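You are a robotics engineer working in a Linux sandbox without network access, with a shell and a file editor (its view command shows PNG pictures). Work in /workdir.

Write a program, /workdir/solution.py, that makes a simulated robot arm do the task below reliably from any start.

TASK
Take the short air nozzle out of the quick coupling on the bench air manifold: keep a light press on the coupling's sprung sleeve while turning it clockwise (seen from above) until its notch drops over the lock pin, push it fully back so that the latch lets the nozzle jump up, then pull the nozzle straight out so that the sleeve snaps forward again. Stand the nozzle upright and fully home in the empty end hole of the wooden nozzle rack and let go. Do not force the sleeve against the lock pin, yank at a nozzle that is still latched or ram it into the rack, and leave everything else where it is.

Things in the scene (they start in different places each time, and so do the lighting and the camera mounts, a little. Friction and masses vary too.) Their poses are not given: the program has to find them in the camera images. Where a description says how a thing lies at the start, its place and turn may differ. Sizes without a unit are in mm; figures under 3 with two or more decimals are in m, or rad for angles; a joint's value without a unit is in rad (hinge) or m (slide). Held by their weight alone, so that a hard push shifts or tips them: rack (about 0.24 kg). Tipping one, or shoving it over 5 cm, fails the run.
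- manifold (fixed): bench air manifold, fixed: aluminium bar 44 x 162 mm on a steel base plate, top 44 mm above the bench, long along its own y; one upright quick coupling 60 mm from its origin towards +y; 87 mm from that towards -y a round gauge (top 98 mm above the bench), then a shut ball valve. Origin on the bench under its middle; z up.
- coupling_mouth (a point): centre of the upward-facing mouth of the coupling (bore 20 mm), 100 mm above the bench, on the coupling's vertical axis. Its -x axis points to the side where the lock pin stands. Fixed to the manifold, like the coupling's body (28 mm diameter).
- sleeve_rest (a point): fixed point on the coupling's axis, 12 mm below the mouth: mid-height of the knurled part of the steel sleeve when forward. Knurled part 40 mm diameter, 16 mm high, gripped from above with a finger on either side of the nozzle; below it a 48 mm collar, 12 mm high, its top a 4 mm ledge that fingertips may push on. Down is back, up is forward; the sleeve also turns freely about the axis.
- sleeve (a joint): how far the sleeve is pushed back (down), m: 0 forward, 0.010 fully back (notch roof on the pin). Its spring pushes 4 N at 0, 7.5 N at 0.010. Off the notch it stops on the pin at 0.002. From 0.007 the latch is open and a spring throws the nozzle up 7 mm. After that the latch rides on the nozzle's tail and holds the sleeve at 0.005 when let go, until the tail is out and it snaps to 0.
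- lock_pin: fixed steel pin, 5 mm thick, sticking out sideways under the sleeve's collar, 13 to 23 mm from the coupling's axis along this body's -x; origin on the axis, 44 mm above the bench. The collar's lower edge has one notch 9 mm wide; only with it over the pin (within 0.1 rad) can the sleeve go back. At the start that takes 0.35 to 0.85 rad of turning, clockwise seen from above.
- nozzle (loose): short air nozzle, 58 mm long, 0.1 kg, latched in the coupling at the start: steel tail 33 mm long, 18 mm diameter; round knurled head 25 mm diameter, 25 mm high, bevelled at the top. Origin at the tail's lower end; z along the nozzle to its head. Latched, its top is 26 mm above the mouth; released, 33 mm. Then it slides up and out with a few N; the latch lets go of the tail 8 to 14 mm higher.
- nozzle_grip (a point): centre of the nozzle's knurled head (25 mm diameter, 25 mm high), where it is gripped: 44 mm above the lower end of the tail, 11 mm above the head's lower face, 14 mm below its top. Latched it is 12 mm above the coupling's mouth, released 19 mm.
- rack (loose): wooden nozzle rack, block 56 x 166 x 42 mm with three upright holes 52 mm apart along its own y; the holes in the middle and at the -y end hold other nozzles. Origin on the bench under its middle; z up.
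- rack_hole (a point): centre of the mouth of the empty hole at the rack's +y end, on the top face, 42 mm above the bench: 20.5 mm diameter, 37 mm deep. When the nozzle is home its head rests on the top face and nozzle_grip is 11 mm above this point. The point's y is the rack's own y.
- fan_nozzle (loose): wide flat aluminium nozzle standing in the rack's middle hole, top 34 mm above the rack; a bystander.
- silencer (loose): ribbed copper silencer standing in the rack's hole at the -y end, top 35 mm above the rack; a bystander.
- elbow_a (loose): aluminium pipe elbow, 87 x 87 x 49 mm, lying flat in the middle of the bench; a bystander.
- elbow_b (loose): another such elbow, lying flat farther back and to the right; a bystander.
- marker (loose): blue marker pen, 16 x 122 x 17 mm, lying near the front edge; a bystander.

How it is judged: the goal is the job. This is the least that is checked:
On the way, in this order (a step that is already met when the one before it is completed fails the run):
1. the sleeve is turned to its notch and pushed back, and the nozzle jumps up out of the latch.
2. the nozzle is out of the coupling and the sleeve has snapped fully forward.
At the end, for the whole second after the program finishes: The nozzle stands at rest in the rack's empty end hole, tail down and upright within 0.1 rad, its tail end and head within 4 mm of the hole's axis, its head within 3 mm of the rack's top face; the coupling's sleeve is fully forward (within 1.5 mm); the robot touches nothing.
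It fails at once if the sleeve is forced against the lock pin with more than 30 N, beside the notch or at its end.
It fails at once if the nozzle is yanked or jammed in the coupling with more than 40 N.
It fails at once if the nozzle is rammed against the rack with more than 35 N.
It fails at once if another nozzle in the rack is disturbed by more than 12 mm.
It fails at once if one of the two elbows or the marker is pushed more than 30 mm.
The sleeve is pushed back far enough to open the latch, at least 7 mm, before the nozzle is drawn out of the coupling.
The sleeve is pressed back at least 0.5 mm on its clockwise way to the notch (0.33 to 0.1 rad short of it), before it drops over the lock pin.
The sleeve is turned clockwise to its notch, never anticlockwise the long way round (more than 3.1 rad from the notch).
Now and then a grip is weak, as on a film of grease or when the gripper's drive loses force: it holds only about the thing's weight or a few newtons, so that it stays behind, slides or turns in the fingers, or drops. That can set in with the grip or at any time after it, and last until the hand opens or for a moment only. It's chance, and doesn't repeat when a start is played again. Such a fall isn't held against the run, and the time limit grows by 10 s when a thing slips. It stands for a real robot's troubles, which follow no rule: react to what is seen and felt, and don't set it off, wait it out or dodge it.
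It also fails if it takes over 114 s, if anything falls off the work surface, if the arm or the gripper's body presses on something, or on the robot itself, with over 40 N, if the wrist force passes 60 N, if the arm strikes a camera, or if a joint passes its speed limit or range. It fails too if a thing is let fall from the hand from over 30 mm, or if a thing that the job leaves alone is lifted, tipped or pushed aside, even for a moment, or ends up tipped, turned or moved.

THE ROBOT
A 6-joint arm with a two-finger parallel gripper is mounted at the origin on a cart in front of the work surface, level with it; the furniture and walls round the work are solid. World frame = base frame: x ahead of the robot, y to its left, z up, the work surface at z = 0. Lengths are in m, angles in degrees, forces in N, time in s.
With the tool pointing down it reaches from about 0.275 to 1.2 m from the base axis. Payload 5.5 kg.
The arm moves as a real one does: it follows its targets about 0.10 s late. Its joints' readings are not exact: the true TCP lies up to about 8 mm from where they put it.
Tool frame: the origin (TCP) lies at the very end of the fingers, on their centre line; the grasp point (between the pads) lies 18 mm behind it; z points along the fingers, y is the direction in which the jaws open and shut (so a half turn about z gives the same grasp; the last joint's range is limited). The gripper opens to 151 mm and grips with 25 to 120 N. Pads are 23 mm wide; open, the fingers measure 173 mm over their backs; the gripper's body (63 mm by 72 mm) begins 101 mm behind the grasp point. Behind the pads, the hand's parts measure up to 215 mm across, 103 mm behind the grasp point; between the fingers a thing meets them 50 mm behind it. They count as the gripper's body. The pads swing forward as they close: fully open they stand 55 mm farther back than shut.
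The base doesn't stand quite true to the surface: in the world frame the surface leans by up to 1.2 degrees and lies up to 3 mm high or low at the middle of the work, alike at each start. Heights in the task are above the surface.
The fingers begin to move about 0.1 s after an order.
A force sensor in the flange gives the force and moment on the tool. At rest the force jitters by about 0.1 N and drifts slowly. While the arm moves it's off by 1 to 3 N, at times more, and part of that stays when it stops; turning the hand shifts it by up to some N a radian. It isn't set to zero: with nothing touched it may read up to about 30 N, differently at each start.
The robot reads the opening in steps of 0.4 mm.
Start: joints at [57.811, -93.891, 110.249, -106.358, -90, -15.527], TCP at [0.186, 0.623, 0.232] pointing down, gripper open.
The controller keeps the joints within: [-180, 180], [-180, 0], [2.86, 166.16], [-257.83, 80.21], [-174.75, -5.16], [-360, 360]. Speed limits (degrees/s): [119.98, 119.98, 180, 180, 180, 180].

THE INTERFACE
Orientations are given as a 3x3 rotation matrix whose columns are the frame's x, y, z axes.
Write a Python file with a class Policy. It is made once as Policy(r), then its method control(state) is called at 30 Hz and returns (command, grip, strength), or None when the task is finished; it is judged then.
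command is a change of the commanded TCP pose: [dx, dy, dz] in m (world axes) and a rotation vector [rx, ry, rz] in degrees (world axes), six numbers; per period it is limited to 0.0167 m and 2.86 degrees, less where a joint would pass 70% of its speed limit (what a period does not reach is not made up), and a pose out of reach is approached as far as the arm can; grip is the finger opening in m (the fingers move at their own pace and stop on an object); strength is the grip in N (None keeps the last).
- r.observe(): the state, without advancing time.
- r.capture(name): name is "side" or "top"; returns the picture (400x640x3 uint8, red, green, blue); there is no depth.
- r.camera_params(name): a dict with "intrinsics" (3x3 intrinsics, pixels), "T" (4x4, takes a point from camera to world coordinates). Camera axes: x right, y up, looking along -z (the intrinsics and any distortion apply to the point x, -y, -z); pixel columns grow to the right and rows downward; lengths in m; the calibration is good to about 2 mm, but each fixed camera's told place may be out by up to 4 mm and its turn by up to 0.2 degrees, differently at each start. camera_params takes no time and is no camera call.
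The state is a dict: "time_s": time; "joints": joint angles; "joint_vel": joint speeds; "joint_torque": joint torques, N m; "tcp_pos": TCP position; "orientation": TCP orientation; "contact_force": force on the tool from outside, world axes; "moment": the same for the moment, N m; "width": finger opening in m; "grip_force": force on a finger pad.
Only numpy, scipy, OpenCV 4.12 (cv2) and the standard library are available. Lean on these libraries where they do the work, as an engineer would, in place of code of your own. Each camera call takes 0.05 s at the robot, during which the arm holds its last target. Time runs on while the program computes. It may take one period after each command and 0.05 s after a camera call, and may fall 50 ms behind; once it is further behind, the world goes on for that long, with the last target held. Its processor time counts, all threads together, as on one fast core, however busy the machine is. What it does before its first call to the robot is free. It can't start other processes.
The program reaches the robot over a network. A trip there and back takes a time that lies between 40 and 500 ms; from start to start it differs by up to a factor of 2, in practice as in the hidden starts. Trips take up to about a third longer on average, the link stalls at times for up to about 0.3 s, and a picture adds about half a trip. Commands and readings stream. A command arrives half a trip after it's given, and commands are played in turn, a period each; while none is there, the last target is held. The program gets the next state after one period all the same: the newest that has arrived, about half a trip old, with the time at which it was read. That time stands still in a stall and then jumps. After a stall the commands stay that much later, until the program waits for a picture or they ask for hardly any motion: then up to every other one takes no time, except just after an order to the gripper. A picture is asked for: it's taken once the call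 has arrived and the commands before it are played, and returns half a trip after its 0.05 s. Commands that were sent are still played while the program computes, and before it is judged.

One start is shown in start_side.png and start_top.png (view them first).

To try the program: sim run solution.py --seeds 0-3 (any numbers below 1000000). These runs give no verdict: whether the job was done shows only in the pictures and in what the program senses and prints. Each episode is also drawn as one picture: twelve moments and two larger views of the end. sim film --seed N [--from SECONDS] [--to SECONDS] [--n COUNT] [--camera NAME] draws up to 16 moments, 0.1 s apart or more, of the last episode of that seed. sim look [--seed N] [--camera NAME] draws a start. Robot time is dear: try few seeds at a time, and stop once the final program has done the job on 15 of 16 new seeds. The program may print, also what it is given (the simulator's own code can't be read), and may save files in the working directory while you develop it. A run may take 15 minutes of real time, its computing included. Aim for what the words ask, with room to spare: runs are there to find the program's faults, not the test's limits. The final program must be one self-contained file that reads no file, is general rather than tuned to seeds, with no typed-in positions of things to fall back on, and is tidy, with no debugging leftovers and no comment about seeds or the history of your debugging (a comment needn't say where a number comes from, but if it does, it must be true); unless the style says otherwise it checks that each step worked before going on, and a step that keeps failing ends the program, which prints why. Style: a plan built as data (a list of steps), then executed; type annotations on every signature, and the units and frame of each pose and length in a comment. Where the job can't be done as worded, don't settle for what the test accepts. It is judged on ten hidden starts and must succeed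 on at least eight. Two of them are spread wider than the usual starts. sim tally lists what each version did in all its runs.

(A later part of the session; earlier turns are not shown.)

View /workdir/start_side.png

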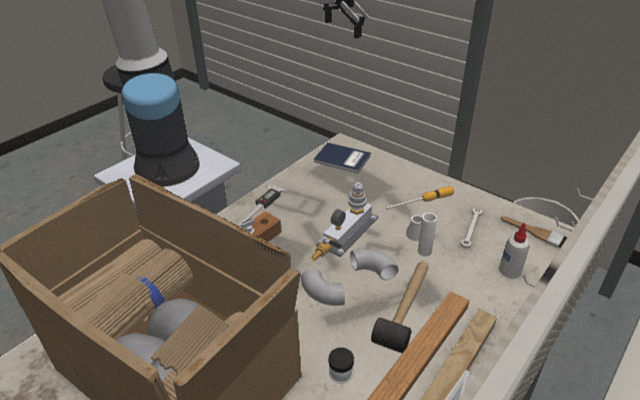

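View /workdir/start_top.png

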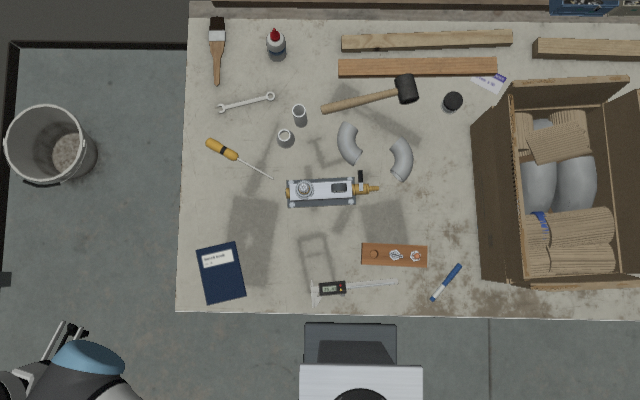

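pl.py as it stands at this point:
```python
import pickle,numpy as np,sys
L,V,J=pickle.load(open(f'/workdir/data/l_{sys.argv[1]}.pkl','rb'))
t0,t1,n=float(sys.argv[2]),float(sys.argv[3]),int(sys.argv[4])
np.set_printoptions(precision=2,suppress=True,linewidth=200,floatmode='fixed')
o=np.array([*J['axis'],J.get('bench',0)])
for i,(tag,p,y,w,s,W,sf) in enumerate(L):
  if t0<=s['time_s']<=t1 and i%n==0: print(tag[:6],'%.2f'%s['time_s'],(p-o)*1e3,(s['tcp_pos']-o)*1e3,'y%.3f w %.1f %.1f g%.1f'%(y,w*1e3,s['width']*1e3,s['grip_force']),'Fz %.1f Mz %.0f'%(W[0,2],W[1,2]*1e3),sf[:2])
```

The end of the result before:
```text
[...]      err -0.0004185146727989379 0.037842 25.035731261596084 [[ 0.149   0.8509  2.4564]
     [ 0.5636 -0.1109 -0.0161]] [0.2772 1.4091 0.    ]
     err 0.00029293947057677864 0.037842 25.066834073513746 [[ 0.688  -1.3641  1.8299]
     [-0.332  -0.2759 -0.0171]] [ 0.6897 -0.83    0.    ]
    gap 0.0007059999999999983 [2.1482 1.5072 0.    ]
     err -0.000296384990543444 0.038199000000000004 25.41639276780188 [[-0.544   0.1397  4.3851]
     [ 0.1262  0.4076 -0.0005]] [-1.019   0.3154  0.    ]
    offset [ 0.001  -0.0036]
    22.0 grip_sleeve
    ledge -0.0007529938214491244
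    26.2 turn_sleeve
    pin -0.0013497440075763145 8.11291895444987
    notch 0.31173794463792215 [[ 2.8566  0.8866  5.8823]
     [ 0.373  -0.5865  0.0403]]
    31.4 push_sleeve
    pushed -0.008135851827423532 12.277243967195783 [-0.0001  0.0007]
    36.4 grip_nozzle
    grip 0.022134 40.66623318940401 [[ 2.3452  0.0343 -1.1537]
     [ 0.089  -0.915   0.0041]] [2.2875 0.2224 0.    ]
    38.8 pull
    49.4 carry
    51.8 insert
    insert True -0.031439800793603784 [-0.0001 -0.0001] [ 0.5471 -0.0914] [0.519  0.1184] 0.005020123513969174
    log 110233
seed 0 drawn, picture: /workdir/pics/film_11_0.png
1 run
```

```bash
cd /workdir; python3 pl.py 110233 22 50 3; python3 pl.py 110233 50 84 15
```

View /workdir/pics/film_11_0.png

```text
grip_s 22.01 [ 0.00  0.00 83.21] [ 0.51  0.05 83.45] y0.175 w 43.0 38.2 g25.4 Fz 4.4 Mz -7 [-0.99  0.32]
grip_s 22.12 [ 0.00  0.00 83.21] [ 0.51  0.05 83.45] y0.175 w 43.0 38.2 g25.4 Fz 4.3 Mz -1 [-1.02  0.33]
grip_s 22.22 [ 0.00  0.00 83.21] [ 0.48  0.03 83.46] y0.175 w 43.0 38.2 g25.4 Fz 3.8 Mz -8 [-0.36  0.43]
grip_s 22.32 [ 0.00  0.00 83.21] [ 0.42 -0.01 83.52] y0.175 w 43.0 38.2 g25.4 Fz 3.7 Mz -2 [0.63 0.46]
grip_s 22.41 [ 0.00  0.00 83.21] [ 0.32 -0.01 83.48] y0.175 w 43.0 42.1 g0.0 Fz 0.3 Mz 5 [0.00 0.01]
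grip_s 22.52 [ 0.00  0.00 83.21] [ 0.01  0.00 83.23] y0.175 w 43.0 42.8 g0.0 Fz 0.5 Mz -12 [-0.00  0.01]
grip_s 22.62 [ 0.00  0.00 83.21] [-0.00  0.00 83.22] y0.175 w 43.0 42.8 g0.0 Fz 0.4 Mz 3 [-0.01  0.01]
grip_s 22.73 [ 0.00  0.00 83.21] [-0.00  0.00 83.21] y0.175 w 43.0 42.8 g0.0 Fz 0.0 Mz -7 [0.01 0.02]
grip_s 22.82 [ 0.00  0.00 83.21] [-0.00  0.00 83.21] y0.175 w 43.0 42.8 g0.0 Fz -0.0 Mz -3 [-0.00 -0.00]
grip_s 22.92 [ 0.00  0.00 83.21] [-0.00  0.00 83.21] y0.175 w 43.0 42.8 g0.0 Fz 0.3 Mz 1 [0.02 0.01]
grip_s 23.02 [ 0.00  0.00 82.93] [-0.00  0.00 83.21] y0.175 w 43.0 42.8 g0.0 Fz 0.3 Mz 9 [-0.02  0.01]
grip_s 23.12 [ 0.00  0.00 82.66] [-0.00  0.00 83.21] y0.175 w 43.0 42.8 g0.0 Fz 0.4 Mz 4 [-0.01 -0.00]
grip_s 23.22 [ 0.00  0.00 82.38] [-0.00  0.00 83.22] y0.175 w 43.0 42.8 g0.0 Fz 0.0 Mz 10 [-0.01  0.01]
grip_s 23.32 [ 0.00  0.00 82.12] [ 0.01  0.00 83.12] y0.175 w 43.0 42.8 g0.0 Fz 0.1 Mz -13 [-0.01  0.01]
grip_s 23.43 [ 0.00  0.00 81.86] [ 0.00  0.00 82.84] y0.175 w 43.0 42.8 g0.0 Fz 0.1 Mz 8 [ 0.02 -0.00]
grip_s 23.52 [ 0.00  0.00 81.59] [ 0.00  0.00 82.59] y0.175 w 43.0 42.8 g0.0 Fz 0.1 Mz 7 [-0.02  0.00]
grip_s 23.62 [ 0.00  0.00 81.31] [-0.00  0.00 82.31] y0.175 w 43.0 42.8 g0.0 Fz -0.2 Mz 10 [ 0.01 -0.01]
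grip_s 23.73 [ 0.00  0.00 81.05] [-0.00  0.00 82.04] y0.175 w 43.0 42.8 g0.0 Fz 0.2 Mz 2 [-0.02 -0.04]
grip_s 23.82 [ 0.00  0.00 80.80] [-0.00  0.00 81.80] y0.175 w 43.0 42.8 g0.0 Fz -0.1 Mz 10 [ 0.01 -0.06]
grip_s 23.93 [ 0.00  0.00 80.52] [-0.00  0.00 81.50] y0.175 w 43.0 42.8 g0.0 Fz -0.3 Mz 7 [-0.03 -0.05]
grip_s 24.02 [ 0.00  0.00 80.25] [-0.00  0.00 81.25] y0.175 w 43.0 42.8 g0.0 Fz -0.6 Mz 22 [ 0.02 -0.02]
grip_s 24.12 [ 0.00  0.00 79.99] [-0.00  0.00 80.99] y0.175 w 43.0 42.8 g0.0 Fz -0.2 Mz -6 [ 0.04 -0.04]
grip_s 24.21 [ 0.00  0.00 79.75] [-0.00  0.00 80.75] y0.175 w 43.0 42.8 g0.0 Fz -0.3 Mz 5 [ 0.02 -0.01]
grip_s 24.32 [ 0.00  0.00 79.47] [-0.00  0.00 80.43] y0.175 w 43.0 42.8 g0.0 Fz 0.3 Mz 11 [-0.01 -0.05]
grip_s 24.43 [ 0.00  0.00 79.20] [-0.00  0.00 80.16] y0.175 w 43.0 42.8 g0.0 Fz 0.4 Mz 18 [-0.00 -0.08]
grip_s 24.51 [ 0.00  0.00 78.94] [-0.01  0.00 79.94] y0.175 w 43.0 42.8 g0.0 Fz 0.3 Mz 7 [-0.02 -0.03]
grip_s 24.62 [ 0.00  0.00 78.69] [ 0.00  0.00 79.65] y0.175 w 43.0 42.8 g0.0 Fz 0.3 Mz 5 [ 0.01 -0.03]
grip_s 24.73 [ 0.00  0.00 78.41] [-0.00  0.00 79.38] y0.175 w 43.0 42.8 g0.0 Fz 0.2 Mz 2 [-0.05 -0.02]
grip_s 24.81 [ 0.00  0.00 78.15] [ 0.00 -0.00 79.16] y0.175 w 43.0 42.8 g0.0 Fz 0.2 Mz -4 [-0.04  0.00]
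grip_s 24.92 [ 0.00  0.00 77.88] [-0.00  0.00 78.88] y0.175 w 43.0 42.8 g0.0 Fz 0.2 Mz 4 [-0.03  0.01]
grip_s 25.02 [ 0.00  0.00 77.63] [-0.00  0.00 78.62] y0.175 w 43.0 42.8 g0.0 Fz 0.3 Mz 17 [-0.03 -0.04]
grip_s 25.12 [ 0.00  0.00 77.37] [-0.00  0.00 78.35] y0.175 w 43.0 42.8 g0.0 Fz 0.1 Mz 4 [-0.00  0.00]
grip_s 25.22 [ 0.00  0.00 77.09] [-0.00  0.01 78.08] y0.175 w 43.0 42.8 g0.0 Fz 0.1 Mz -1 [-0.06 -0.00]
grip_s 25.32 [ 0.00  0.00 76.83] [-0.00  0.00 77.83] y0.175 w 43.0 42.8 g0.0 Fz -0.0 Mz 6 [-0.03 -0.01]
grip_s 25.42 [ 0.00  0.00 76.56] [-0.00  0.00 77.56] y0.175 w 43.0 42.8 g0.0 Fz 0.1 Mz 8 [-0.00 -0.00]
grip_s 25.52 [ 0.00  0.00 76.30] [ 0.00  0.00 77.30] y0.175 w 43.0 42.8 g0.0 Fz 0.0 Mz 4 [-0.04 -0.05]
grip_s 25.62 [ 0.00  0.00 76.21] [ 0.06 -0.00 77.08] y0.175 w 43.0 42.8 g0.9 Fz 1.9 Mz 9 [-0.28 -0.01]
grip_s 25.72 [ 0.00  0.00 76.88] [ 0.16 -0.01 76.92] y0.175 w 43.0 42.8 g1.6 Fz 3.5 Mz 11 [-0.77  0.09]
grip_s 25.82 [ 0.00  0.00 76.96] [ 0.19 -0.01 76.70] y0.175 w 35.0 42.8 g1.8 Fz 4.2 Mz 10 [-0.91  0.10]
grip_s 25.93 [ 0.00  0.00 76.96] [ 0.21 -0.01 76.47] y0.175 w 35.0 42.8 g1.9 Fz 4.5 Mz 11 [-0.90  0.12]
grip_s 26.01 [ 0.00  0.00 76.96] [ 0.15 -0.01 76.60] y0.175 w 35.0 42.8 g1.4 Fz 3.4 Mz 11 [-0.72  0.04]
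grip_s 26.12 [ 0.00  0.00 76.96] [ 0.11 -0.01 77.00] y0.175 w 35.0 42.8 g1.0 Fz 2.6 Mz -0 [-0.67  0.02]
turn_s 26.22 [ 0.03  0.01 76.89] [ 0.50  0.01 77.34] y0.175 w 35.0 38.2 g26.0 Fz 2.1 Mz 16 [1.85 0.76]
turn_s 26.32 [ 0.09  0.04 76.77] [ 0.50  0.02 77.33] y0.175 w 35.0 38.2 g26.0 Fz 2.1 Mz 19 [2.10 0.70]
turn_s 26.42 [ 0.16  0.06 76.66] [ 0.49  0.02 77.32] y0.175 w 35.0 38.2 g26.0 Fz 2.0 Mz 14 [2.16 0.75]
turn_s 26.52 [ 0.23  0.08 76.55] [ 0.50  0.03 77.31] y0.175 w 35.0 38.2 g26.0 Fz 2.2 Mz 14 [1.99 0.66]
turn_s 26.62 [ 0.28  0.10 76.45] [ 0.52  0.05 77.21] y0.175 w 35.0 38.2 g26.0 Fz 2.2 Mz 22 [1.61 0.66]
turn_s 26.72 [ 0.32  0.12 76.34] [ 0.54  0.08 77.08] y0.175 w 35.0 38.2 g26.0 Fz 2.5 Mz 22 [1.14 0.61]
turn_s 26.81 [ 0.35  0.14 76.23] [ 0.56  0.10 76.96] y0.175 w 35.0 38.2 g26.0 Fz 2.9 Mz 13 [0.71 0.59]
turn_s 26.92 [ 0.37  0.16 76.12] [ 0.58  0.10 76.83] y0.175 w 35.0 38.2 g26.1 Fz 3.0 Mz 19 [0.20 0.44]
turn_s 26.92 [ 0.37  0.16 76.07] [ 0.58  0.10 76.83] y0.175 w 35.0 38.2 g26.1 Fz 3.0 Mz 19 [0.20 0.44]
turn_s 26.92 [ 0.37  0.16 76.07] [ 0.58  0.10 76.83] y0.175 w 35.0 38.2 g26.1 Fz 3.0 Mz 19 [0.20 0.44]
turn_s 27.22 [ 0.36  0.16 75.96] [ 0.63  0.13 76.55] y0.175 w 35.0 38.2 g26.2 Fz 3.5 Mz 29 [-0.42  0.23]
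turn_s 27.32 [ 0.34  0.17 75.85] [ 0.63  0.13 76.52] y0.175 w 35.0 38.2 g26.2 Fz 3.5 Mz 11 [-0.59  0.16]
turn_s 27.43 [ 0.32  0.17 75.74] [ 0.64  0.13 76.39] y0.175 w 35.0 38.2 g26.3 Fz 4.2 Mz 17 [-0.78  0.04]
turn_s 27.52 [ 0.29  0.17 75.63] [ 0.65  0.13 76.34] y0.175 w 35.0 38.2 g26.4 Fz 5.0 Mz 8 [-1.09 -0.04]
turn_s 27.62 [ 0.25  0.17 75.52] [ 0.67  0.13 76.26] y0.175 w 35.0 38.2 g26.5 Fz 5.9 Mz 8 [-1.57 -0.10]
turn_s 27.72 [ 0.19  0.17 75.44] [ 0.68  0.12 76.20] y0.175 w 35.0 38.2 g26.6 Fz 6.7 Mz 14 [-1.98 -0.13]
turn_s 27.82 [ 0.12  0.16 75.37] [ 0.69  0.11 76.12] y0.175 w 35.0 38.2 g26.7 Fz 7.9 Mz 20 [-2.39 -0.22]
turn_s 27.93 [ 0.04  0.15 75.36] [ 0.70  0.10 76.07] y0.175 w 35.0 38.2 g26.8 Fz 9.1 Mz 9 [-2.73 -0.22]
turn_s 28.02 [-0.04  0.15 75.36] [ 0.70  0.09 76.03] y0.175 w 35.0 38.2 g26.8 Fz 9.5 Mz 26 [-2.89 -0.24]
turn_s 28.12 [-0.13  0.14 75.36] [ 0.69  0.08 75.99] y0.175 w 35.0 38.2 g26.9 Fz 10.0 Mz 21 [-2.76 -0.24]
turn_s 28.23 [-0.21  0.13 75.36] [ 0.68  0.06 76.00] y0.175 w 35.0 38.2 g26.9 Fz 10.0 Mz 22 [-2.32 -0.31]
turn_s 28.32 [-0.28  0.12 75.36] [ 0.65  0.05 76.01] y0.175 w 35.0 38.2 g26.8 Fz 9.2 Mz 17 [-1.67 -0.25]
turn_s 28.42 [-0.32  0.11 75.35] [ 0.62  0.04 76.03] y0.175 w 35.0 38.2 g26.8 Fz 9.3 Mz 19 [-0.96 -0.26]
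turn_s 28.42 [-0.32  0.11 75.35] [ 0.62  0.04 76.03] y0.175 w 35.0 38.2 g26.8 Fz 9.3 Mz 19 [-0.96 -0.26]
turn_s 28.42 [-0.32  0.11 75.35] [ 0.62  0.04 76.03] y0.175 w 35.0 38.2 g26.8 Fz 9.3 Mz 19 [-0.96 -0.26]
turn_s 28.72 [-0.32  0.11 75.35] [ 0.56  0.03 76.08] y0.175 w 35.0 38.2 g26.8 Fz 8.1 Mz 18 [ 0.37 -0.11]
turn_s 28.82 [-0.31  0.11 75.34] [ 0.55  0.04 76.08] y0.175 w 35.0 38.2 g26.8 Fz 7.8 Mz 26 [ 0.38 -0.10]
turn_s 28.93 [-0.29  0.11 75.33] [ 0.54  0.03 76.08] y0.175 w 35.0 38.2 g26.7 Fz 7.9 Mz 12 [ 0.71 -0.02]
turn_s 29.02 [-0.26  0.11 75.32] [ 0.54  0.03 76.09] y0.175 w 35.0 38.2 g26.7 Fz 8.1 Mz 5 [0.80 0.02]
turn_s 29.11 [-0.24  0.11 75.32] [ 0.54  0.03 76.09] y0.175 w 35.0 38.2 g26.7 Fz 8.1 Mz 19 [0.66 0.06]
turn_s 29.22 [-0.23  0.11 75.31] [ 0.54  0.01 76.08] y0.172 w 35.0 38.2 g26.7 Fz 7.7 Mz 53 [ 0.38 -0.35]
turn_s 29.32 [-0.22  0.09 75.30] [ 0.56 -0.03 76.07] y0.156 w 35.0 38.2 g26.7 Fz 8.9 Mz 91 [ 0.17 -0.60]
turn_s 29.43 [-0.21  0.07 75.29] [ 0.57 -0.03 76.07] y0.140 w 35.0 38.2 g26.7 Fz 8.7 Mz 91 [-0.04 -0.54]
turn_s 29.52 [-0.22  0.05 75.29] [ 0.59 -0.02 76.06] y0.124 w 35.0 38.2 g26.7 Fz 8.9 Mz 99 [-0.24 -0.60]
turn_s 29.62 [-0.23  0.04 75.28] [ 0.60 -0.03 76.05] y0.107 w 35.0 38.2 g26.7 Fz 8.2 Mz 93 [-0.18 -0.35]
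turn_s 29.72 [-0.23  0.03 75.28] [ 0.60 -0.04 76.05] y0.091 w 35.0 38.2 g26.7 Fz 8.4 Mz 90 [-0.18 -0.25]
turn_s 29.82 [-0.24  0.02 75.27] [ 0.61 -0.04 76.05] y0.074 w 35.0 38.2 g26.7 Fz 9.0 Mz 89 [-0.17 -0.24]
turn_s 29.92 [-0.24  0.02 75.27] [ 0.61 -0.05 76.05] y0.057 w 35.0 38.2 g26.8 Fz 8.8 Mz 86 [-0.06  0.06]
turn_s 30.02 [-0.24  0.02 75.26] [ 0.62 -0.05 76.04] y0.039 w 35.0 38.2 g26.8 Fz 9.2 Mz 96 [0.05 0.10]
turn_s 30.11 [-0.24  0.02 75.26] [ 0.62 -0.05 76.05] y0.025 w 35.0 38.2 g26.8 Fz 9.1 Mz 103 [0.06 0.03]
turn_s 30.15 [-0.24  0.02 75.26] [ 0.62 -0.05 76.04] y0.018 w 35.0 38.2 g26.8 Fz 9.5 Mz 98 [0.11 0.09]
turn_s 30.15 [-0.24  0.02 75.26] [ 0.62 -0.05 76.04] y0.018 w 35.0 38.2 g26.8 Fz 9.5 Mz 98 [0.11 0.09]
turn_s 30.42 [-0.23  0.03 75.25] [ 0.63 -0.05 76.04] y-0.021 w 35.0 38.2 g26.8 Fz 8.6 Mz 73 [0.33 0.43]
turn_s 30.52 [-0.22  0.04 75.25] [ 0.63 -0.04 76.05] y-0.024 w 35.0 38.2 g26.8 Fz 8.9 Mz 93 [0.35 0.36]
turn_s 30.62 [-0.21  0.05 75.24] [ 0.63 -0.05 76.04] y-0.037 w 35.0 38.2 g26.8 Fz 9.2 Mz 88 [0.33 0.39]
turn_s 30.72 [-0.20  0.07 75.24] [ 0.64 -0.04 76.04] y-0.046 w 35.0 38.2 g26.8 Fz 9.1 Mz 93 [0.25 0.38]
turn_s 30.82 [-0.19  0.07 75.24] [ 0.64 -0.03 76.04] y-0.059 w 35.0 38.2 g26.8 Fz 9.4 Mz 80 [0.23 0.34]
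turn_s 30.92 [-0.19  0.08 75.24] [ 0.65 -0.01 76.03] y-0.076 w 35.0 38.2 g26.9 Fz 9.1 Mz 87 [0.27 0.38]
turn_s 31.02 [-0.17  0.10 75.23] [ 0.65  0.01 76.01] y-0.093 w 35.0 38.2 g26.8 Fz 8.4 Mz 77 [0.50 0.54]
turn_s 31.12 [-0.15  0.12 75.22] [ 0.65  0.04 75.99] y-0.110 w 35.0 38.2 g26.8 Fz 7.7 Mz 69 [0.77 0.62]
turn_s 31.22 [-0.12  0.14 75.21] [ 0.64  0.06 75.96] y-0.127 w 35.0 38.2 g26.7 Fz 7.1 Mz 49 [1.20 0.82]
turn_s 31.32 [-0.10  0.16 75.20] [ 0.63  0.09 75.93] y-0.144 w 35.0 38.2 g26.6 Fz 6.1 Mz 34 [1.63 0.99]
turn_s 31.42 [-0.10  0.16 75.20] [ 0.62  0.11 75.89] y-0.161 w 35.0 38.2 g26.5 Fz 5.2 Mz 26 [2.12 1.07]
push_s 31.52 [-0.03  0.19 75.06] [ 0.62  0.13 75.84] y-0.179 w 35.0 38.2 g26.4 Fz 4.6 Mz 20 [2.37 1.04]
push_s 31.61 [ 0.05  0.22 74.93] [ 0.63  0.14 75.82] y-0.193 w 35.0 38.2 g26.4 Fz 4.6 Mz 19 [2.46 0.93]
push_s 31.71 [ 0.13  0.25 74.79] [ 0.64  0.16 75.79] y-0.206 w 35.0 38.2 g26.4 Fz 4.1 Mz 21 [2.49 0.86]
push_s 31.82 [ 0.20  0.27 74.65] [ 0.65  0.16 75.75] y-0.207 w 35.0 38.2 g26.4 Fz 4.7 Mz 16 [2.21 0.77]
push_s 31.92 [ 0.26  0.29 74.51] [ 0.68  0.18 75.58] y-0.207 w 35.0 38.2 g26.4 Fz 4.7 Mz -3 [1.82 0.55]
push_s 32.02 [ 0.31  0.31 74.37] [ 0.72  0.20 75.42] y-0.207 w 35.0 38.2 g26.4 Fz 5.2 Mz 5 [1.28 0.45]
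push_s 32.12 [ 0.34  0.32 74.23] [ 0.75  0.22 75.26] y-0.207 w 35.0 38.2 g26.4 Fz 5.3 Mz 6 [0.82 0.26]
push_s 32.23 [ 0.36  0.33 74.09] [ 0.78  0.24 75.08] y-0.207 w 35.0 38.2 g26.5 Fz 5.6 Mz -2 [0.34 0.12]
push_s 32.32 [ 0.37  0.33 73.95] [ 0.80  0.25 74.95] y-0.207 w 35.0 38.2 g26.5 Fz 5.7 Mz -4 [0.04 0.07]
push_s 32.42 [ 0.37  0.33 73.81] [ 0.82  0.27 74.79] y-0.207 w 35.0 38.2 g26.6 Fz 5.6 Mz -2 [-0.09  0.11]
push_s 32.52 [ 0.36  0.33 73.68] [ 0.83  0.27 74.63] y-0.207 w 35.0 38.2 g26.6 Fz 5.9 Mz -9 [-0.30  0.01]
push_s 32.62 [ 0.35  0.33 73.54] [ 0.84  0.27 74.51] y-0.207 w 35.0 38.2 g26.7 Fz 6.4 Mz -3 [-0.65 -0.03]
push_s 32.73 [ 0.32  0.33 73.46] [ 0.86  0.28 74.39] y-0.207 w 35.0 38.2 g26.8 Fz 7.6 Mz -8 [-0.95  0.14]
push_s 32.82 [ 0.29  0.34 73.46] [ 0.88  0.29 74.29] y-0.207 w 35.0 38.2 g26.9 Fz 8.1 Mz -20 [-1.22  0.25]
push_s 32.92 [ 0.25  0.35 73.18] [ 0.89  0.30 74.17] y-0.207 w 35.0 38.2 g26.9 Fz 8.7 Mz -18 [-1.44  0.41]
push_s 33.02 [ 0.20  0.36 72.90] [ 0.90  0.30 74.07] y-0.207 w 35.0 38.2 g27.0 Fz 9.1 Mz -28 [-1.59  0.49]
push_s 33.11 [ 0.15  0.37 72.63] [ 0.90  0.30 74.05] y-0.207 w 35.0 38.2 g27.0 Fz 9.3 Mz -33 [-1.39  0.45]
push_s 33.22 [ 0.11  0.39 72.35] [ 0.90  0.32 73.97] y-0.207 w 35.0 38.2 g27.1 Fz 10.3 Mz -34 [-1.52  0.64]
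push_s 33.32 [ 0.06  0.42 72.07] [ 0.92  0.35 73.78] y-0.207 w 35.0 38.2 g27.1 Fz 10.6 Mz -102 [-1.32  1.28]
push_s 33.42 [ 0.02  0.46 71.79] [ 0.93  0.38 73.54] y-0.207 w 35.0 38.2 g27.2 Fz 11.1 Mz -117 [-1.19  1.32]
push_s 33.52 [-0.02  0.50 71.54] [ 0.94  0.39 73.33] y-0.207 w 35.0 38.2 g27.3 Fz 10.6 Mz -130 [-1.09  1.43]
push_s 33.62 [-0.06  0.54 71.29] [ 0.94  0.42 73.08] y-0.207 w 35.0 38.2 g27.3 Fz 10.7 Mz -134 [-0.84  1.42]
push_s 33.72 [-0.08  0.59 71.04] [ 0.94  0.44 72.83] y-0.207 w 35.0 38.2 g27.3 Fz 10.9 Mz -147 [-0.56  1.33]
push_s 33.81 [-0.09  0.62 70.80] [ 0.93  0.47 72.58] y-0.207 w 35.0 38.2 g27.3 Fz 10.8 Mz -167 [-0.24  1.16]
push_s 33.92 [-0.09  0.66 70.53] [ 0.93  0.49 72.32] y-0.207 w 35.0 38.2 g27.3 Fz 11.3 Mz -154 [0.01 0.99]
push_s 34.02 [-0.08  0.69 70.31] [ 0.93  0.52 72.09] y-0.207 w 35.0 38.2 g27.4 Fz 11.3 Mz -166 [-0.01  0.80]
push_s 34.11 [-0.08  0.71 70.10] [ 0.93  0.53 71.89] y-0.207 w 35.0 38.2 g27.5 Fz 11.7 Mz -174 [-0.06  0.62]
push_s 34.23 [-0.08  0.73 69.84] [ 0.95  0.56 71.63] y-0.207 w 35.0 38.2 g27.6 Fz 12.4 Mz -157 [-0.51  0.43]
push_s 34.32 [-0.09  0.74 69.63] [ 0.96  0.57 71.42] y-0.207 w 35.0 38.2 g27.7 Fz 12.1 Mz -160 [-0.58  0.22]
push_s 34.42 [-0.10  0.74 69.41] [ 0.96  0.59 71.20] y-0.207 w 35.0 38.2 g27.7 Fz 12.6 Mz -160 [-0.62  0.07]
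push_s 34.52 [-0.11  0.74 69.18] [ 0.97  0.59 70.97] y-0.207 w 35.0 38.2 g27.7 Fz 12.9 Mz -160 [-0.65 -0.03]
push_s 34.62 [-0.13  0.74 68.96] [ 0.97  0.60 70.75] y-0.207 w 35.0 38.2 g27.7 Fz 12.7 Mz -154 [-0.58 -0.12]
push_s 34.72 [-0.14  0.73 68.74] [ 0.97  0.61 70.53] y-0.207 w 35.0 38.2 g27.7 Fz 13.1 Mz -160 [-0.46 -0.14]
push_s 34.82 [-0.15  0.73 68.52] [ 0.96  0.60 70.31] y-0.207 w 35.0 38.2 g27.8 Fz 13.0 Mz -149 [-0.46 -0.15]
push_s 34.92 [-0.16  0.73 68.46] [ 0.96  0.60 70.10] y-0.207 w 35.0 38.2 g27.8 Fz 12.6 Mz -137 [-0.28 -0.12]
push_s 35.02 [-0.16  0.72 68.46] [ 0.96  0.60 69.87] y-0.207 w 35.0 38.2 g27.8 Fz 12.4 Mz -154 [-0.27 -0.10]
push_s 35.12 [-0.17  0.72 68.46] [ 0.96  0.60 69.67] y-0.207 w 35.0 38.2 g27.8 Fz 12.2 Mz -158 [-0.13 -0.13]
push_s 35.22 [-0.18  0.72 68.42] [ 0.96  0.59 69.50] y-0.207 w 35.0 38.2 g27.7 Fz 11.0 Mz -149 [ 0.35 -0.13]
push_s 35.31 [-0.16  0.71 68.31] [ 0.94  0.59 69.43] y-0.207 w 35.0 38.2 g27.6 Fz 11.0 Mz -143 [ 0.62 -0.14]
push_s 35.42 [-0.14  0.71 68.20] [ 0.94  0.59 69.42] y-0.207 w 35.0 38.2 g27.6 Fz 10.8 Mz -139 [ 0.75 -0.17]
push_s 35.52 [-0.11  0.70 68.09] [ 0.94  0.58 69.41] y-0.207 w 35.0 38.2 g27.6 Fz 10.6 Mz -148 [ 0.78 -0.19]
push_s 35.61 [-0.10  0.70 67.98] [ 0.96  0.58 69.38] y-0.207 w 35.0 38.2 g27.6 Fz 11.6 Mz -151 [ 0.25 -0.14]
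push_s 35.72 [-0.10  0.69 68.35] [ 0.98  0.57 69.30] y-0.207 w 35.0 38.2 g27.8 Fz 12.9 Mz -148 [-0.50 -0.12]
push_s 35.82 [-0.10  0.69 70.01] [ 0.97  0.57 69.16] y-0.207 w 35.0 38.2 g27.8 Fz 12.1 Mz -145 [-0.17 -0.15]
push_s 35.92 [-0.10  0.69 71.35] [ 0.99  0.56 69.05] y-0.207 w 35.0 38.2 g27.8 Fz 11.9 Mz -142 [-0.23 -0.12]
push_s 36.02 [-0.10  0.69 71.46] [ 0.97  0.57 68.98] y-0.207 w 50.0 38.2 g27.5 Fz 10.2 Mz -138 [ 0.71 -0.14]
push_s 36.12 [-0.10  0.69 71.46] [ 0.74  0.60 69.51] y-0.207 w 50.0 38.2 g26.4 Fz -0.8 Mz -157 [ 5.41 -0.21]
push_s 36.22 [-0.10  0.69 71.46] [ 0.56  0.63 70.77] y-0.207 w 50.0 38.2 g26.9 Fz -3.0 Mz -154 [ 6.22 -0.09]
< truncated lines 144-209 >
... 0.05 -0.09]
pull 42.92 [  1.03   0.01 112.55] [  0.42   0.08 111.96] y0.136 w 0.0 21.8 g40.6 Fz -6.6 Mz -4 [ 0.04 -0.08]
pull 43.01 [  1.03   0.01 112.55] [  0.42   0.08 111.96] y0.136 w 0.0 21.8 g40.6 Fz -6.7 Mz -0 [ 0.04 -0.09]
pull 43.12 [  1.03   0.01 112.55] [  0.42   0.07 111.96] y0.136 w 0.0 21.8 g40.6 Fz -6.5 Mz -8 [ 0.05 -0.06]
pull 43.23 [  1.03   0.01 112.55] [  0.42   0.07 111.96] y0.136 w 0.0 21.8 g40.6 Fz -6.4 Mz -1 [ 0.04 -0.07]
pull 43.32 [  1.03   0.00 112.55] [  0.42   0.07 111.96] y0.136 w 0.0 21.8 g40.6 Fz -6.6 Mz -7 [ 0.01 -0.09]
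pull 43.42 [  1.03   0.00 112.55] [  0.43   0.07 111.96] y0.136 w 0.0 21.8 g40.6 Fz -6.8 Mz -8 [ 0.01 -0.09]
pull 43.52 [  1.04  -0.00 112.55] [  0.43   0.06 111.96] y0.136 w 0.0 21.8 g40.6 Fz -6.8 Mz -6 [-0.00 -0.07]
pull 43.62 [  1.04  -0.00 112.55] [  0.43   0.06 111.96] y0.136 w 0.0 21.8 g40.6 Fz -6.4 Mz -5 [ 0.00 -0.12]
pull 43.73 [  1.04  -0.01 112.55] [  0.43   0.06 111.96] y0.136 w 0.0 21.8 g40.6 Fz -6.6 Mz -12 [ 0.01 -0.07]
pull 43.82 [  1.04  -0.01 112.55] [  0.43   0.06 111.96] y0.136 w 0.0 21.8 g40.6 Fz -6.6 Mz -3 [-0.01 -0.10]
pull 43.88 [  1.04  -0.01 112.55] [  0.43   0.06 111.96] y0.136 w 0.0 21.8 g40.6 Fz -6.7 Mz -2 [ 0.04 -0.08]
pull 44.02 [  1.04  -0.01 112.55] [  0.43   0.05 111.96] y0.136 w 0.0 21.8 g40.6 Fz -6.5 Mz -15 [ 0.00 -0.06]
pull 44.12 [  1.04  -0.01 112.55] [  0.43   0.05 111.96] y0.136 w 0.0 21.8 g40.6 Fz -6.7 Mz -3 [ 0.04 -0.08]
pull 44.22 [  1.04  -0.02 112.55] [  0.43   0.05 111.96] y0.136 w 0.0 21.8 g40.6 Fz -6.8 Mz -6 [ 0.03 -0.06]
pull 44.33 [  1.04  -0.02 112.55] [  0.43   0.05 111.96] y0.136 w 0.0 21.8 g40.6 Fz -6.4 Mz 4 [ 0.04 -0.08]
pull 44.42 [  1.04  -0.02 112.55] [  0.43   0.05 111.96] y0.136 w 0.0 21.8 g40.6 Fz -6.6 Mz -8 [ 0.03 -0.06]
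pull 44.52 [  1.04  -0.02 112.55] [  0.43   0.04 111.96] y0.136 w 0.0 21.8 g40.6 Fz -6.6 Mz -7 [ 0.02 -0.08]
pull 44.62 [  1.04  -0.03 112.55] [  0.43   0.04 111.95] y0.136 w 0.0 21.8 g40.6 Fz -6.6 Mz -7 [-0.00 -0.09]
pull 44.72 [  1.04  -0.03 112.55] [  0.43   0.04 111.96] y0.136 w 0.0 21.8 g40.6 Fz -6.8 Mz -3 [-0.00 -0.07]
pull 44.81 [  1.04  -0.03 112.55] [  0.43   0.04 111.96] y0.136 w 0.0 21.8 g40.6 Fz -6.5 Mz -12 [-0.01 -0.09]
pull 44.92 [  1.04  -0.03 112.55] [  0.43   0.04 111.96] y0.136 w 0.0 21.8 g40.6 Fz -6.7 Mz -19 [-0.01 -0.06]
pull 45.02 [  1.04  -0.03 112.55] [  0.43   0.04 111.96] y0.136 w 0.0 21.8 g40.6 Fz -6.7 Mz 1 [ 0.01 -0.05]
pull 45.12 [  1.04  -0.04 112.55] [  0.43   0.03 111.96] y0.136 w 0.0 21.8 g40.6 Fz -6.7 Mz -14 [ 0.02 -0.04]
pull 45.22 [  1.04  -0.04 112.55] [  0.43   0.03 111.96] y0.136 w 0.0 21.8 g40.6 Fz -6.7 Mz -16 [0.01 0.00]
pull 45.32 [  1.04  -0.04 112.55] [  0.43   0.03 111.95] y0.136 w 0.0 21.8 g40.6 Fz -7.0 Mz -11 [ 0.00 -0.01]
pull 45.41 [  1.04  -0.04 112.55] [  0.43   0.03 111.96] y0.136 w 0.0 21.8 g40.6 Fz -6.7 Mz -5 [-0.01  0.01]
pull 45.52 [  1.04  -0.04 112.55] [  0.43   0.03 111.96] y0.136 w 0.0 21.8 g40.6 Fz -6.9 Mz -11 [-0.01  0.00]
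pull 45.62 [  1.04  -0.04 112.55] [  0.43   0.03 111.96] y0.136 w 0.0 21.8 g40.6 Fz -6.6 Mz -4 [ 0.01 -0.01]
pull 45.73 [  1.04  -0.04 112.55] [  0.44   0.03 111.96] y0.136 w 0.0 21.8 g40.6 Fz -6.8 Mz 4 [-0.00  0.01]
pull 45.82 [  1.04  -0.04 112.55] [  0.43   0.03 111.96] y0.136 w 0.0 21.8 g40.6 Fz -6.7 Mz -18 [-0.01  0.01]
pull 45.92 [  1.04  -0.04 112.55] [  0.44   0.03 111.96] y0.136 w 0.0 21.8 g40.6 Fz -6.9 Mz -7 [-0.00  0.01]
pull 46.02 [  1.04  -0.04 112.55] [  0.43   0.03 111.96] y0.136 w 0.0 21.8 g40.6 Fz -6.7 Mz -9 [ 0.02 -0.00]
pull 46.12 [  1.04  -0.04 112.92] [  0.43   0.03 111.96] y0.136 w 0.0 21.8 g40.6 Fz -6.6 Mz -10 [ 0.03 -0.01]
pull 46.22 [  1.04  -0.04 114.03] [  0.43   0.03 111.95] y0.136 w 0.0 21.8 g40.6 Fz -6.6 Mz -17 [-0.02 -0.00]
pull 46.33 [  1.04  -0.04 115.14] [  0.43   0.03 111.96] y0.136 w 0.0 21.8 g40.6 Fz -6.7 Mz -11 [-0.01  0.00]
pull 46.42 [  1.05  -0.04 116.25] [  0.42   0.03 111.98] y0.136 w 0.0 21.8 g40.6 Fz -8.2 Mz -8 [ 0.40 -0.02]
pull 46.51 [  1.06  -0.04 117.13] [  0.37   0.04 112.54] y0.136 w 0.0 21.8 g40.7 Fz -7.3 Mz -7 [-0.09 -0.12]
pull 46.62 [  1.06  -0.04 118.24] [  0.39   0.04 113.77] y0.136 w 0.0 21.8 g40.8 Fz -6.7 Mz -4 [-0.16 -0.01]
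pull 46.72 [  1.05  -0.03 119.30] [  0.41   0.04 114.81] y0.136 w 0.0 21.8 g40.8 Fz -6.9 Mz -11 [-0.22  0.26]
pull 46.81 [  1.05  -0.03 120.40] [  0.42   0.04 115.81] y0.136 w 0.0 21.8 g40.8 Fz -5.8 Mz -11 [-0.43  0.23]
pull 46.92 [  1.03  -0.03 121.43] [  0.42   0.03 116.83] y0.136 w 0.0 21.8 g40.8 Fz -6.1 Mz -10 [-0.47  0.17]
pull 47.02 [  1.03  -0.02 122.43] [  0.40   0.05 117.85] y0.136 w 0.0 21.8 g40.7 Fz -7.3 Mz -12 [-0.10  0.21]
pull 47.12 [  1.02  -0.02 123.54] [  0.39   0.05 118.95] y0.136 w 0.0 21.8 g40.8 Fz -6.0 Mz -15 [-0.60  0.09]
pull 47.22 [  0.97  -0.02 124.65] [  0.53   0.03 120.22] y0.136 w 0.0 21.8 g41.3 Fz -2.1 Mz -10 [-2.07  0.09]
pull 47.32 [  0.90  -0.01 125.76] [  0.64   0.02 121.36] y0.136 w 0.0 21.8 g41.5 Fz -0.4 Mz -11 [-2.17  0.18]
pull 47.42 [  0.83  -0.01 126.87] [  0.64   0.02 122.45] y0.136 w 0.0 21.8 g41.4 Fz -1.0 Mz -2 [-1.81  0.07]
pull 47.52 [  0.81  -0.01 127.98] [  0.83   0.00 123.76] y0.136 w 0.0 21.8 g41.4 Fz -2.3 Mz -5 [0.04 0.02]
pull 47.62 [  0.81  -0.01 129.09] [  0.83  -0.00 124.81] y0.136 w 0.0 21.8 g41.4 Fz -1.7 Mz -12 [0.01 0.03]
pull 47.72 [  0.81  -0.01 130.20] [  0.76  -0.00 125.92] y0.136 w 0.0 21.8 g41.4 Fz -1.4 Mz -5 [-0.04  0.00]
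pull 47.83 [  0.81  -0.01 131.31] [  0.70   0.00 127.13] y0.136 w 0.0 21.8 g41.4 Fz -1.5 Mz -11 [-0.02  0.06]
pull 47.92 [  0.81  -0.01 132.43] [  0.69   0.01 128.24] y0.136 w 0.0 21.8 g41.4 Fz -1.8 Mz -11 [0.05 0.02]
pull 48.02 [  0.81  -0.00 133.54] [  0.69   0.01 129.25] y0.136 w 0.0 21.8 g41.4 Fz -1.5 Mz -14 [0.05 0.04]
pull 48.12 [  0.81  -0.00 134.65] [  0.69   0.01 130.37] y0.136 w 0.0 21.8 g41.4 Fz -1.9 Mz -6 [-0.02  0.03]
pull 48.21 [  0.81  -0.00 135.76] [  0.69   0.01 131.39] y0.136 w 0.0 21.8 g41.4 Fz -1.4 Mz -9 [-0.01  0.01]
pull 48.32 [  0.81  -0.00 136.87] [  0.69   0.01 132.59] y0.136 w 0.0 21.8 g41.4 Fz -1.6 Mz -20 [-0.04  0.03]
pull 48.42 [  0.81  -0.00 137.98] [  0.69   0.01 133.79] y0.136 w 0.0 21.8 g41.4 Fz -1.6 Mz -11 [0.04 0.03]
pull 48.52 [  0.81   0.00 139.09] [  0.69   0.01 134.81] y0.136 w 0.0 21.8 g41.4 Fz -1.2 Mz -10 [-0.02  0.05]
pull 48.62 [  0.81   0.00 140.20] [  0.70   0.01 135.92] y0.136 w 0.0 21.8 g41.4 Fz -1.6 Mz -7 [-0.02  0.04]
pull 48.73 [  0.81   0.00 141.02] [  0.69   0.02 137.12] y0.136 w 0.0 21.8 g41.4 Fz -1.2 Mz -22 [-0.01  0.08]
pull 48.82 [  0.81   0.00 141.02] [  0.69   0.02 138.14] y0.136 w 0.0 21.8 g41.4 Fz -1.6 Mz -19 [0.00 0.09]
pull 48.92 [  0.81   0.01 141.02] [  0.69   0.02 139.35] y0.136 w 0.0 21.8 g41.4 Fz -1.4 Mz -18 [0.02 0.06]
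pull 49.02 [  0.81   0.01 145.41] [  0.70   0.02 140.35] y0.136 w 0.0 21.8 g41.4 Fz -1.0 Mz -9 [-0.03  0.07]
pull 49.12 [  0.81   0.01 156.02] [  0.74   0.02 140.88] y0.136 w 0.0 21.8 g41.4 Fz -0.9 Mz -14 [-0.05  0.04]
pull 49.23 [  0.81   0.01 166.62] [  0.70   0.02 140.90] y0.136 w 0.0 21.8 g41.4 Fz -1.1 Mz -6 [-0.01  0.06]
pull 49.31 [  0.81   0.01 171.02] [  0.53   0.04 141.61] y0.136 w 0.0 21.8 g41.4 Fz -1.7 Mz -7 [0.02 0.05]
carry 49.42 [  1.34  -4.00 171.02] [  0.37   0.05 148.08] y0.136 w 0.0 21.8 g41.4 Fz -2.0 Mz -9 [ 0.00 -0.03]
carry 49.51 [  2.86 -15.70 171.02] [  0.58   0.03 157.79] y0.136 w 0.0 21.8 g41.4 Fz -1.3 Mz -6 [-0.01  0.03]
carry 49.62 [  5.27 -34.22 171.02] [  0.95   0.00 167.71] y0.136 w 0.0 21.8 g41.4 Fz 0.1 Mz -5 [0.03 0.04]
carry 49.72 [  8.39 -58.13 171.02] [  1.11  -0.96 170.75] y0.136 w 0.0 21.8 g41.4 Fz -0.5 Mz -18 [-0.06  0.63]
carry 49.82 [ 11.97 -85.61 171.02] [  1.75  -7.26 170.96] y0.136 w 0.0 21.8 g41.4 Fz -0.6 Mz -19 [-0.09  0.72]
carry 49.92 [  15.74 -114.56  171.02] [  3.43 -20.67 170.91] y0.136 w 0.0 21.8 g41.4 Fz -2.2 Mz -10 [-0.14  0.63]
carry 50.21 [  25.38 -188.58  171.02] [ 12.73 -90.65 170.92] y0.136 w 0.0 21.8 g41.4 Fz -0.7 Mz -7 [-0.04  0.14]
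carry 50.72 [  28.14 -209.76  149.14] [  27.36 -204.15  170.92] y0.135 w 0.0 21.8 g41.4 Fz -1.5 Mz -8 [ 0.08 -0.70]
carry 51.22 [  28.14 -209.76  113.02] [  28.28 -209.83  144.14] y0.136 w 0.0 21.8 g41.4 Fz -0.4 Mz -9 [0.01 0.05]
carry 51.72 [  28.14 -209.76  113.02] [  27.99 -209.69  112.87] y0.136 w 0.0 21.8 g41.4 Fz -0.4 Mz -10 [ 0.02 -0.02]
insert 52.62 [  28.14 -209.76   85.02] [  28.34 -209.86  108.18] y0.136 w 0.0 21.8 g41.4 Fz 0.3 Mz -16 [-0.04  0.01]
insert 53.12 [  28.14 -209.76   85.02] [  28.00 -209.69   84.88] y0.136 w 0.0 21.8 g41.4 Fz -0.7 Mz -13 [-0.00  0.04]
insert 53.62 [  28.14 -209.76   84.41] [  28.03 -209.71   84.88] y0.136 w 0.0 21.8 g41.4 Fz 0.0 Mz 5 [-0.01 -0.01]
insert 54.13 [  28.13 -209.77   83.60] [  28.02 -209.71   84.07] y0.136 w 0.0 21.8 g41.4 Fz 0.2 Mz 4 [-0.01 -0.06]
insert 54.62 [  28.13 -209.77   82.80] [  28.02 -209.71   83.28] y0.136 w 0.0 21.8 g41.4 Fz 0.3 Mz 1 [-0.02 -0.03]
insert 55.13 [  28.12 -209.77   82.00] [  28.01 -209.71   82.47] y0.136 w 0.0 21.8 g41.4 Fz -0.2 Mz -2 [-0.01  0.03]
insert 55.62 [  28.12 -209.77   81.22] [  28.01 -209.71   81.70] y0.136 w 0.0 21.8 g41.4 Fz -0.1 Mz -2 [-0.02  0.02]
insert 56.13 [  28.12 -209.77   80.42] [  28.01 -209.71   80.90] y0.136 w 0.0 21.8 g41.4 Fz -0.5 Mz -6 [-0.03 -0.05]
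insert 56.62 [  28.12 -209.78   79.63] [  28.01 -209.71   80.12] y0.136 w 0.0 21.8 g41.4 Fz -0.2 Mz 10 [-0.01 -0.05]
insert 57.12 [  28.12 -209.78   78.84] [  28.01 -209.72   79.32] y0.136 w 0.0 21.8 g41.4 Fz 0.3 Mz 1 [-0.01 -0.01]
insert 57.62 [  28.11 -209.78   78.03] [  28.00 -209.72   78.52] y0.136 w 0.0 21.8 g41.4 Fz -0.2 Mz 5 [-0.03 -0.05]
insert 58.13 [  28.11 -209.79   77.24] [  27.99 -209.72   77.72] y0.136 w 0.0 21.8 g41.4 Fz -0.3 Mz 2 [0.01 0.02]
insert 58.62 [  28.11 -209.79   76.47] [  28.00 -209.72   76.94] y0.136 w 0.0 21.8 g41.4 Fz -0.1 Mz -5 [-0.01 -0.01]
insert 59.12 [  28.11 -209.78   75.67] [  27.99 -209.72   76.14] y0.136 w 0.0 21.8 g41.4 Fz -0.2 Mz 6 [0.02 0.05]
insert 59.62 [  28.11 -209.78   74.88] [  27.99 -209.72   75.37] y0.136 w 0.0 21.8 g41.4 Fz -0.5 Mz -1 [-0.00  0.01]
insert 60.12 [  28.11 -209.78   74.08] [  27.99 -209.72   74.57] y0.136 w 0.0 21.8 g41.4 Fz -0.6 Mz -1 [ 0.04 -0.03]
insert 60.62 [  28.12 -209.78   73.31] [  28.00 -209.72   73.78] y0.136 w 0.0 21.8 g41.4 Fz -0.6 Mz 8 [ 0.02 -0.01]
insert 61.12 [  28.12 -209.79   72.51] [  28.00 -209.72   73.00] y0.136 w 0.0 21.8 g41.4 Fz -0.4 Mz 12 [ 0.05 -0.04]
insert 61.62 [  28.12 -209.80   71.72] [  28.00 -209.73   72.19] y0.136 w 0.0 21.8 g41.4 Fz -0.5 Mz -6 [ 0.02 -0.02]
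insert 62.13 [  28.13 -209.80   70.97] [  28.01 -209.73   71.43] y0.136 w 0.0 21.8 g41.4 Fz -0.4 Mz -4 [0.03 0.01]
insert 62.62 [  28.13 -209.80   70.21] [  28.01 -209.73   70.69] y0.136 w 0.0 21.8 g41.4 Fz -0.1 Mz 1 [-0.02 -0.01]
insert 63.12 [  28.12 -209.80   69.41] [  28.01 -209.74   69.89] y0.136 w 0.0 21.8 g41.4 Fz 0.1 Mz 10 [-0.04  0.00]
insert 63.62 [  28.12 -209.80   68.62] [  28.01 -209.74   69.10] y0.136 w 0.0 21.8 g41.4 Fz -0.2 Mz 6 [-0.02 -0.02]
insert 64.13 [  28.12 -209.81   67.82] [  28.00 -209.74   68.30] y0.136 w 0.0 21.8 g41.4 Fz -0.2 Mz -6 [-0.01 -0.05]
insert 64.62 [  28.11 -209.81   67.04] [  28.00 -209.75   67.52] y0.136 w 0.0 21.8 g41.4 Fz 0.4 Mz -3 [ 0.00 -0.07]
insert 65.12 [  28.11 -209.82   66.25] [  28.00 -209.75   66.73] y0.136 w 0.0 21.8 g41.4 Fz -0.1 Mz -2 [-0.00 -0.04]
insert 65.57 [  28.11 -209.82   65.54] [  27.99 -209.76   66.03] y0.136 w 0.0 21.8 g41.4 Fz 0.2 Mz -12 [-0.03  0.00]
insert 66.12 [  28.11 -209.83   64.89] [  27.99 -209.76   65.37] y0.136 w 0.0 21.8 g41.4 Fz -0.4 Mz 11 [ 0.01 -0.03]
insert 66.62 [  28.11 -209.83   64.07] [  27.99 -209.76   64.56] y0.136 w 0.0 21.8 g41.4 Fz -0.2 Mz 8 [ 0.02 -0.04]
insert 67.12 [  28.11 -209.84   63.27] [  27.99 -209.77   63.76] y0.136 w 0.0 21.8 g41.4 Fz -0.3 Mz 11 [ 0.02 -0.03]
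insert 67.62 [  28.12 -209.84   62.50] [  28.00 -209.78   62.97] y0.136 w 0.0 21.8 g41.4 Fz -0.0 Mz 6 [ 0.02 -0.04]
insert 68.12 [  28.12 -209.85   61.70] [  28.00 -209.78   62.19] y0.136 w 0.0 21.8 g41.4 Fz 0.1 Mz 1 [-0.04 -0.00]
insert 68.62 [  28.12 -209.85   60.91] [  28.00 -209.79   61.39] y0.136 w 0.0 21.8 g41.4 Fz -0.1 Mz 7 [ 0.02 -0.05]
insert 69.12 [  28.12 -209.86   60.12] [  28.00 -209.80   60.61] y0.136 w 0.0 21.8 g41.4 Fz -0.4 Mz -1 [-0.02 -0.05]
insert 69.62 [  28.12 -209.86   59.34] [  28.00 -209.80   59.82] y0.136 w 0.0 21.8 g41.4 Fz -0.9 Mz -0 [ 0.02 -0.03]
insert 70.12 [  28.12 -209.86   58.55] [  28.00 -209.80   59.03] y0.136 w 0.0 21.8 g41.4 Fz -0.7 Mz 6 [0.01 0.01]
insert 70.63 [  28.12 -209.87   57.76] [  28.00 -209.80   58.23] y0.136 w 0.0 21.8 g41.4 Fz -0.2 Mz -2 [ 0.01 -0.03]
insert 71.12 [  28.12 -209.87   56.98] [  28.01 -209.80   57.46] y0.136 w 0.0 21.8 g41.4 Fz -0.3 Mz 0 [ 0.01 -0.02]
insert 71.63 [  28.12 -209.87   56.19] [  28.01 -209.81   56.66] y0.136 w 0.0 21.8 g41.4 Fz -0.1 Mz 3 [-0.01  0.00]
insert 72.12 [  28.13 -209.88   55.41] [  28.00 -209.81   55.89] y0.136 w 0.0 21.8 g41.4 Fz -0.4 Mz 6 [ 0.01 -0.03]
insert 72.63 [  28.13 -209.89   54.63] [  28.01 -209.82   55.10] y0.136 w 0.0 21.8 g41.4 Fz -0.0 Mz 3 [ 0.01 -0.03]
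insert 73.12 [  28.13 -209.89   53.85] [  28.02 -209.82   54.32] y0.136 w 0.0 21.8 g41.4 Fz -0.5 Mz 1 [ 0.00 -0.04]
insert 73.62 [  28.13 -209.90   53.05] [  28.02 -209.83   53.54] y0.136 w 0.0 21.8 g41.4 Fz -0.0 Mz 2 [-0.05 -0.00]
insert 74.12 [  28.13 -209.90   52.27] [  28.01 -209.84   52.75] y0.136 w 0.0 21.8 g41.4 Fz -0.1 Mz 10 [-0.03 -0.02]
insert 74.62 [  28.12 -209.90   51.69] [  28.00 -209.83   51.99] y0.136 w 0.0 21.8 g41.4 Fz 0.1 Mz 1 [-0.05 -0.03]
insert 75.12 [  28.11 -209.91   50.88] [  28.00 -209.84   51.36] y0.136 w 0.0 21.8 g41.4 Fz -0.5 Mz -1 [-0.02  0.02]
insert 75.62 [  28.11 -209.91   50.08] [  27.99 -209.84   50.57] y0.136 w 0.0 21.8 g41.4 Fz -0.2 Mz 4 [-0.01 -0.03]
insert 76.12 [  28.11 -209.91   49.32] [  27.99 -209.84   49.79] y0.136 w 0.0 21.8 g41.4 Fz -0.2 Mz 2 [-0.05 -0.00]
insert 76.62 [  28.10 -209.91   48.52] [  27.99 -209.84   49.01] y0.136 w 0.0 21.8 g41.4 Fz -0.1 Mz -2 [0.00 0.01]
insert 77.13 [  28.10 -209.91   47.74] [  27.98 -209.84   48.21] y0.136 w 0.0 21.8 g41.4 Fz -0.3 Mz 0 [-0.03 -0.00]
insert 77.63 [  28.09 -209.91   46.96] [  27.98 -209.84   47.43] y0.136 w 0.0 21.8 g41.4 Fz -0.7 Mz 0 [-0.04 -0.01]
insert 78.12 [  28.09 -209.91   46.20] [  27.98 -209.84   46.68] y0.136 w 0.0 21.8 g41.5 Fz 0.9 Mz -4 [-0.32  0.19]
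insert 78.62 [  28.05 -209.89   46.58] [  28.09 -209.92   46.49] y0.136 w 45.0 21.8 g42.7 Fz 9.7 Mz -3 [-4.84  1.99]
insert 78.88 [  28.05 -209.89   46.58] [  28.04 -209.88   46.58] y0.136 w 45.0 36.4 g0.0 Fz 1.1 Mz 2 [-0.07  0.02]
insert 79.63 [  28.05 -209.89   80.85] [  27.93 -209.83   47.71] y0.136 w 45.0 45.0 g0.0 Fz 0.3 Mz -1 [-0.03  0.00]
insert 80.12 [  28.05 -209.89  152.01] [  27.97 -209.86   82.09] y0.136 w 45.0 45.0 g0.0 Fz -0.4 Mz -1 [0.03 0.05]
insert 80.62 [  28.05 -209.89  194.32] [  28.15 -209.94  154.21] y0.136 w 45.0 45.0 g0.0 Fz 0.9 Mz 4 [0.02 0.00]
insert 81.12 [  28.05 -209.89  194.98] [  28.19 -209.96  194.38] y0.136 w 45.0 45.0 g0.0 Fz 0.7 Mz -9 [-0.02 -0.02]
```

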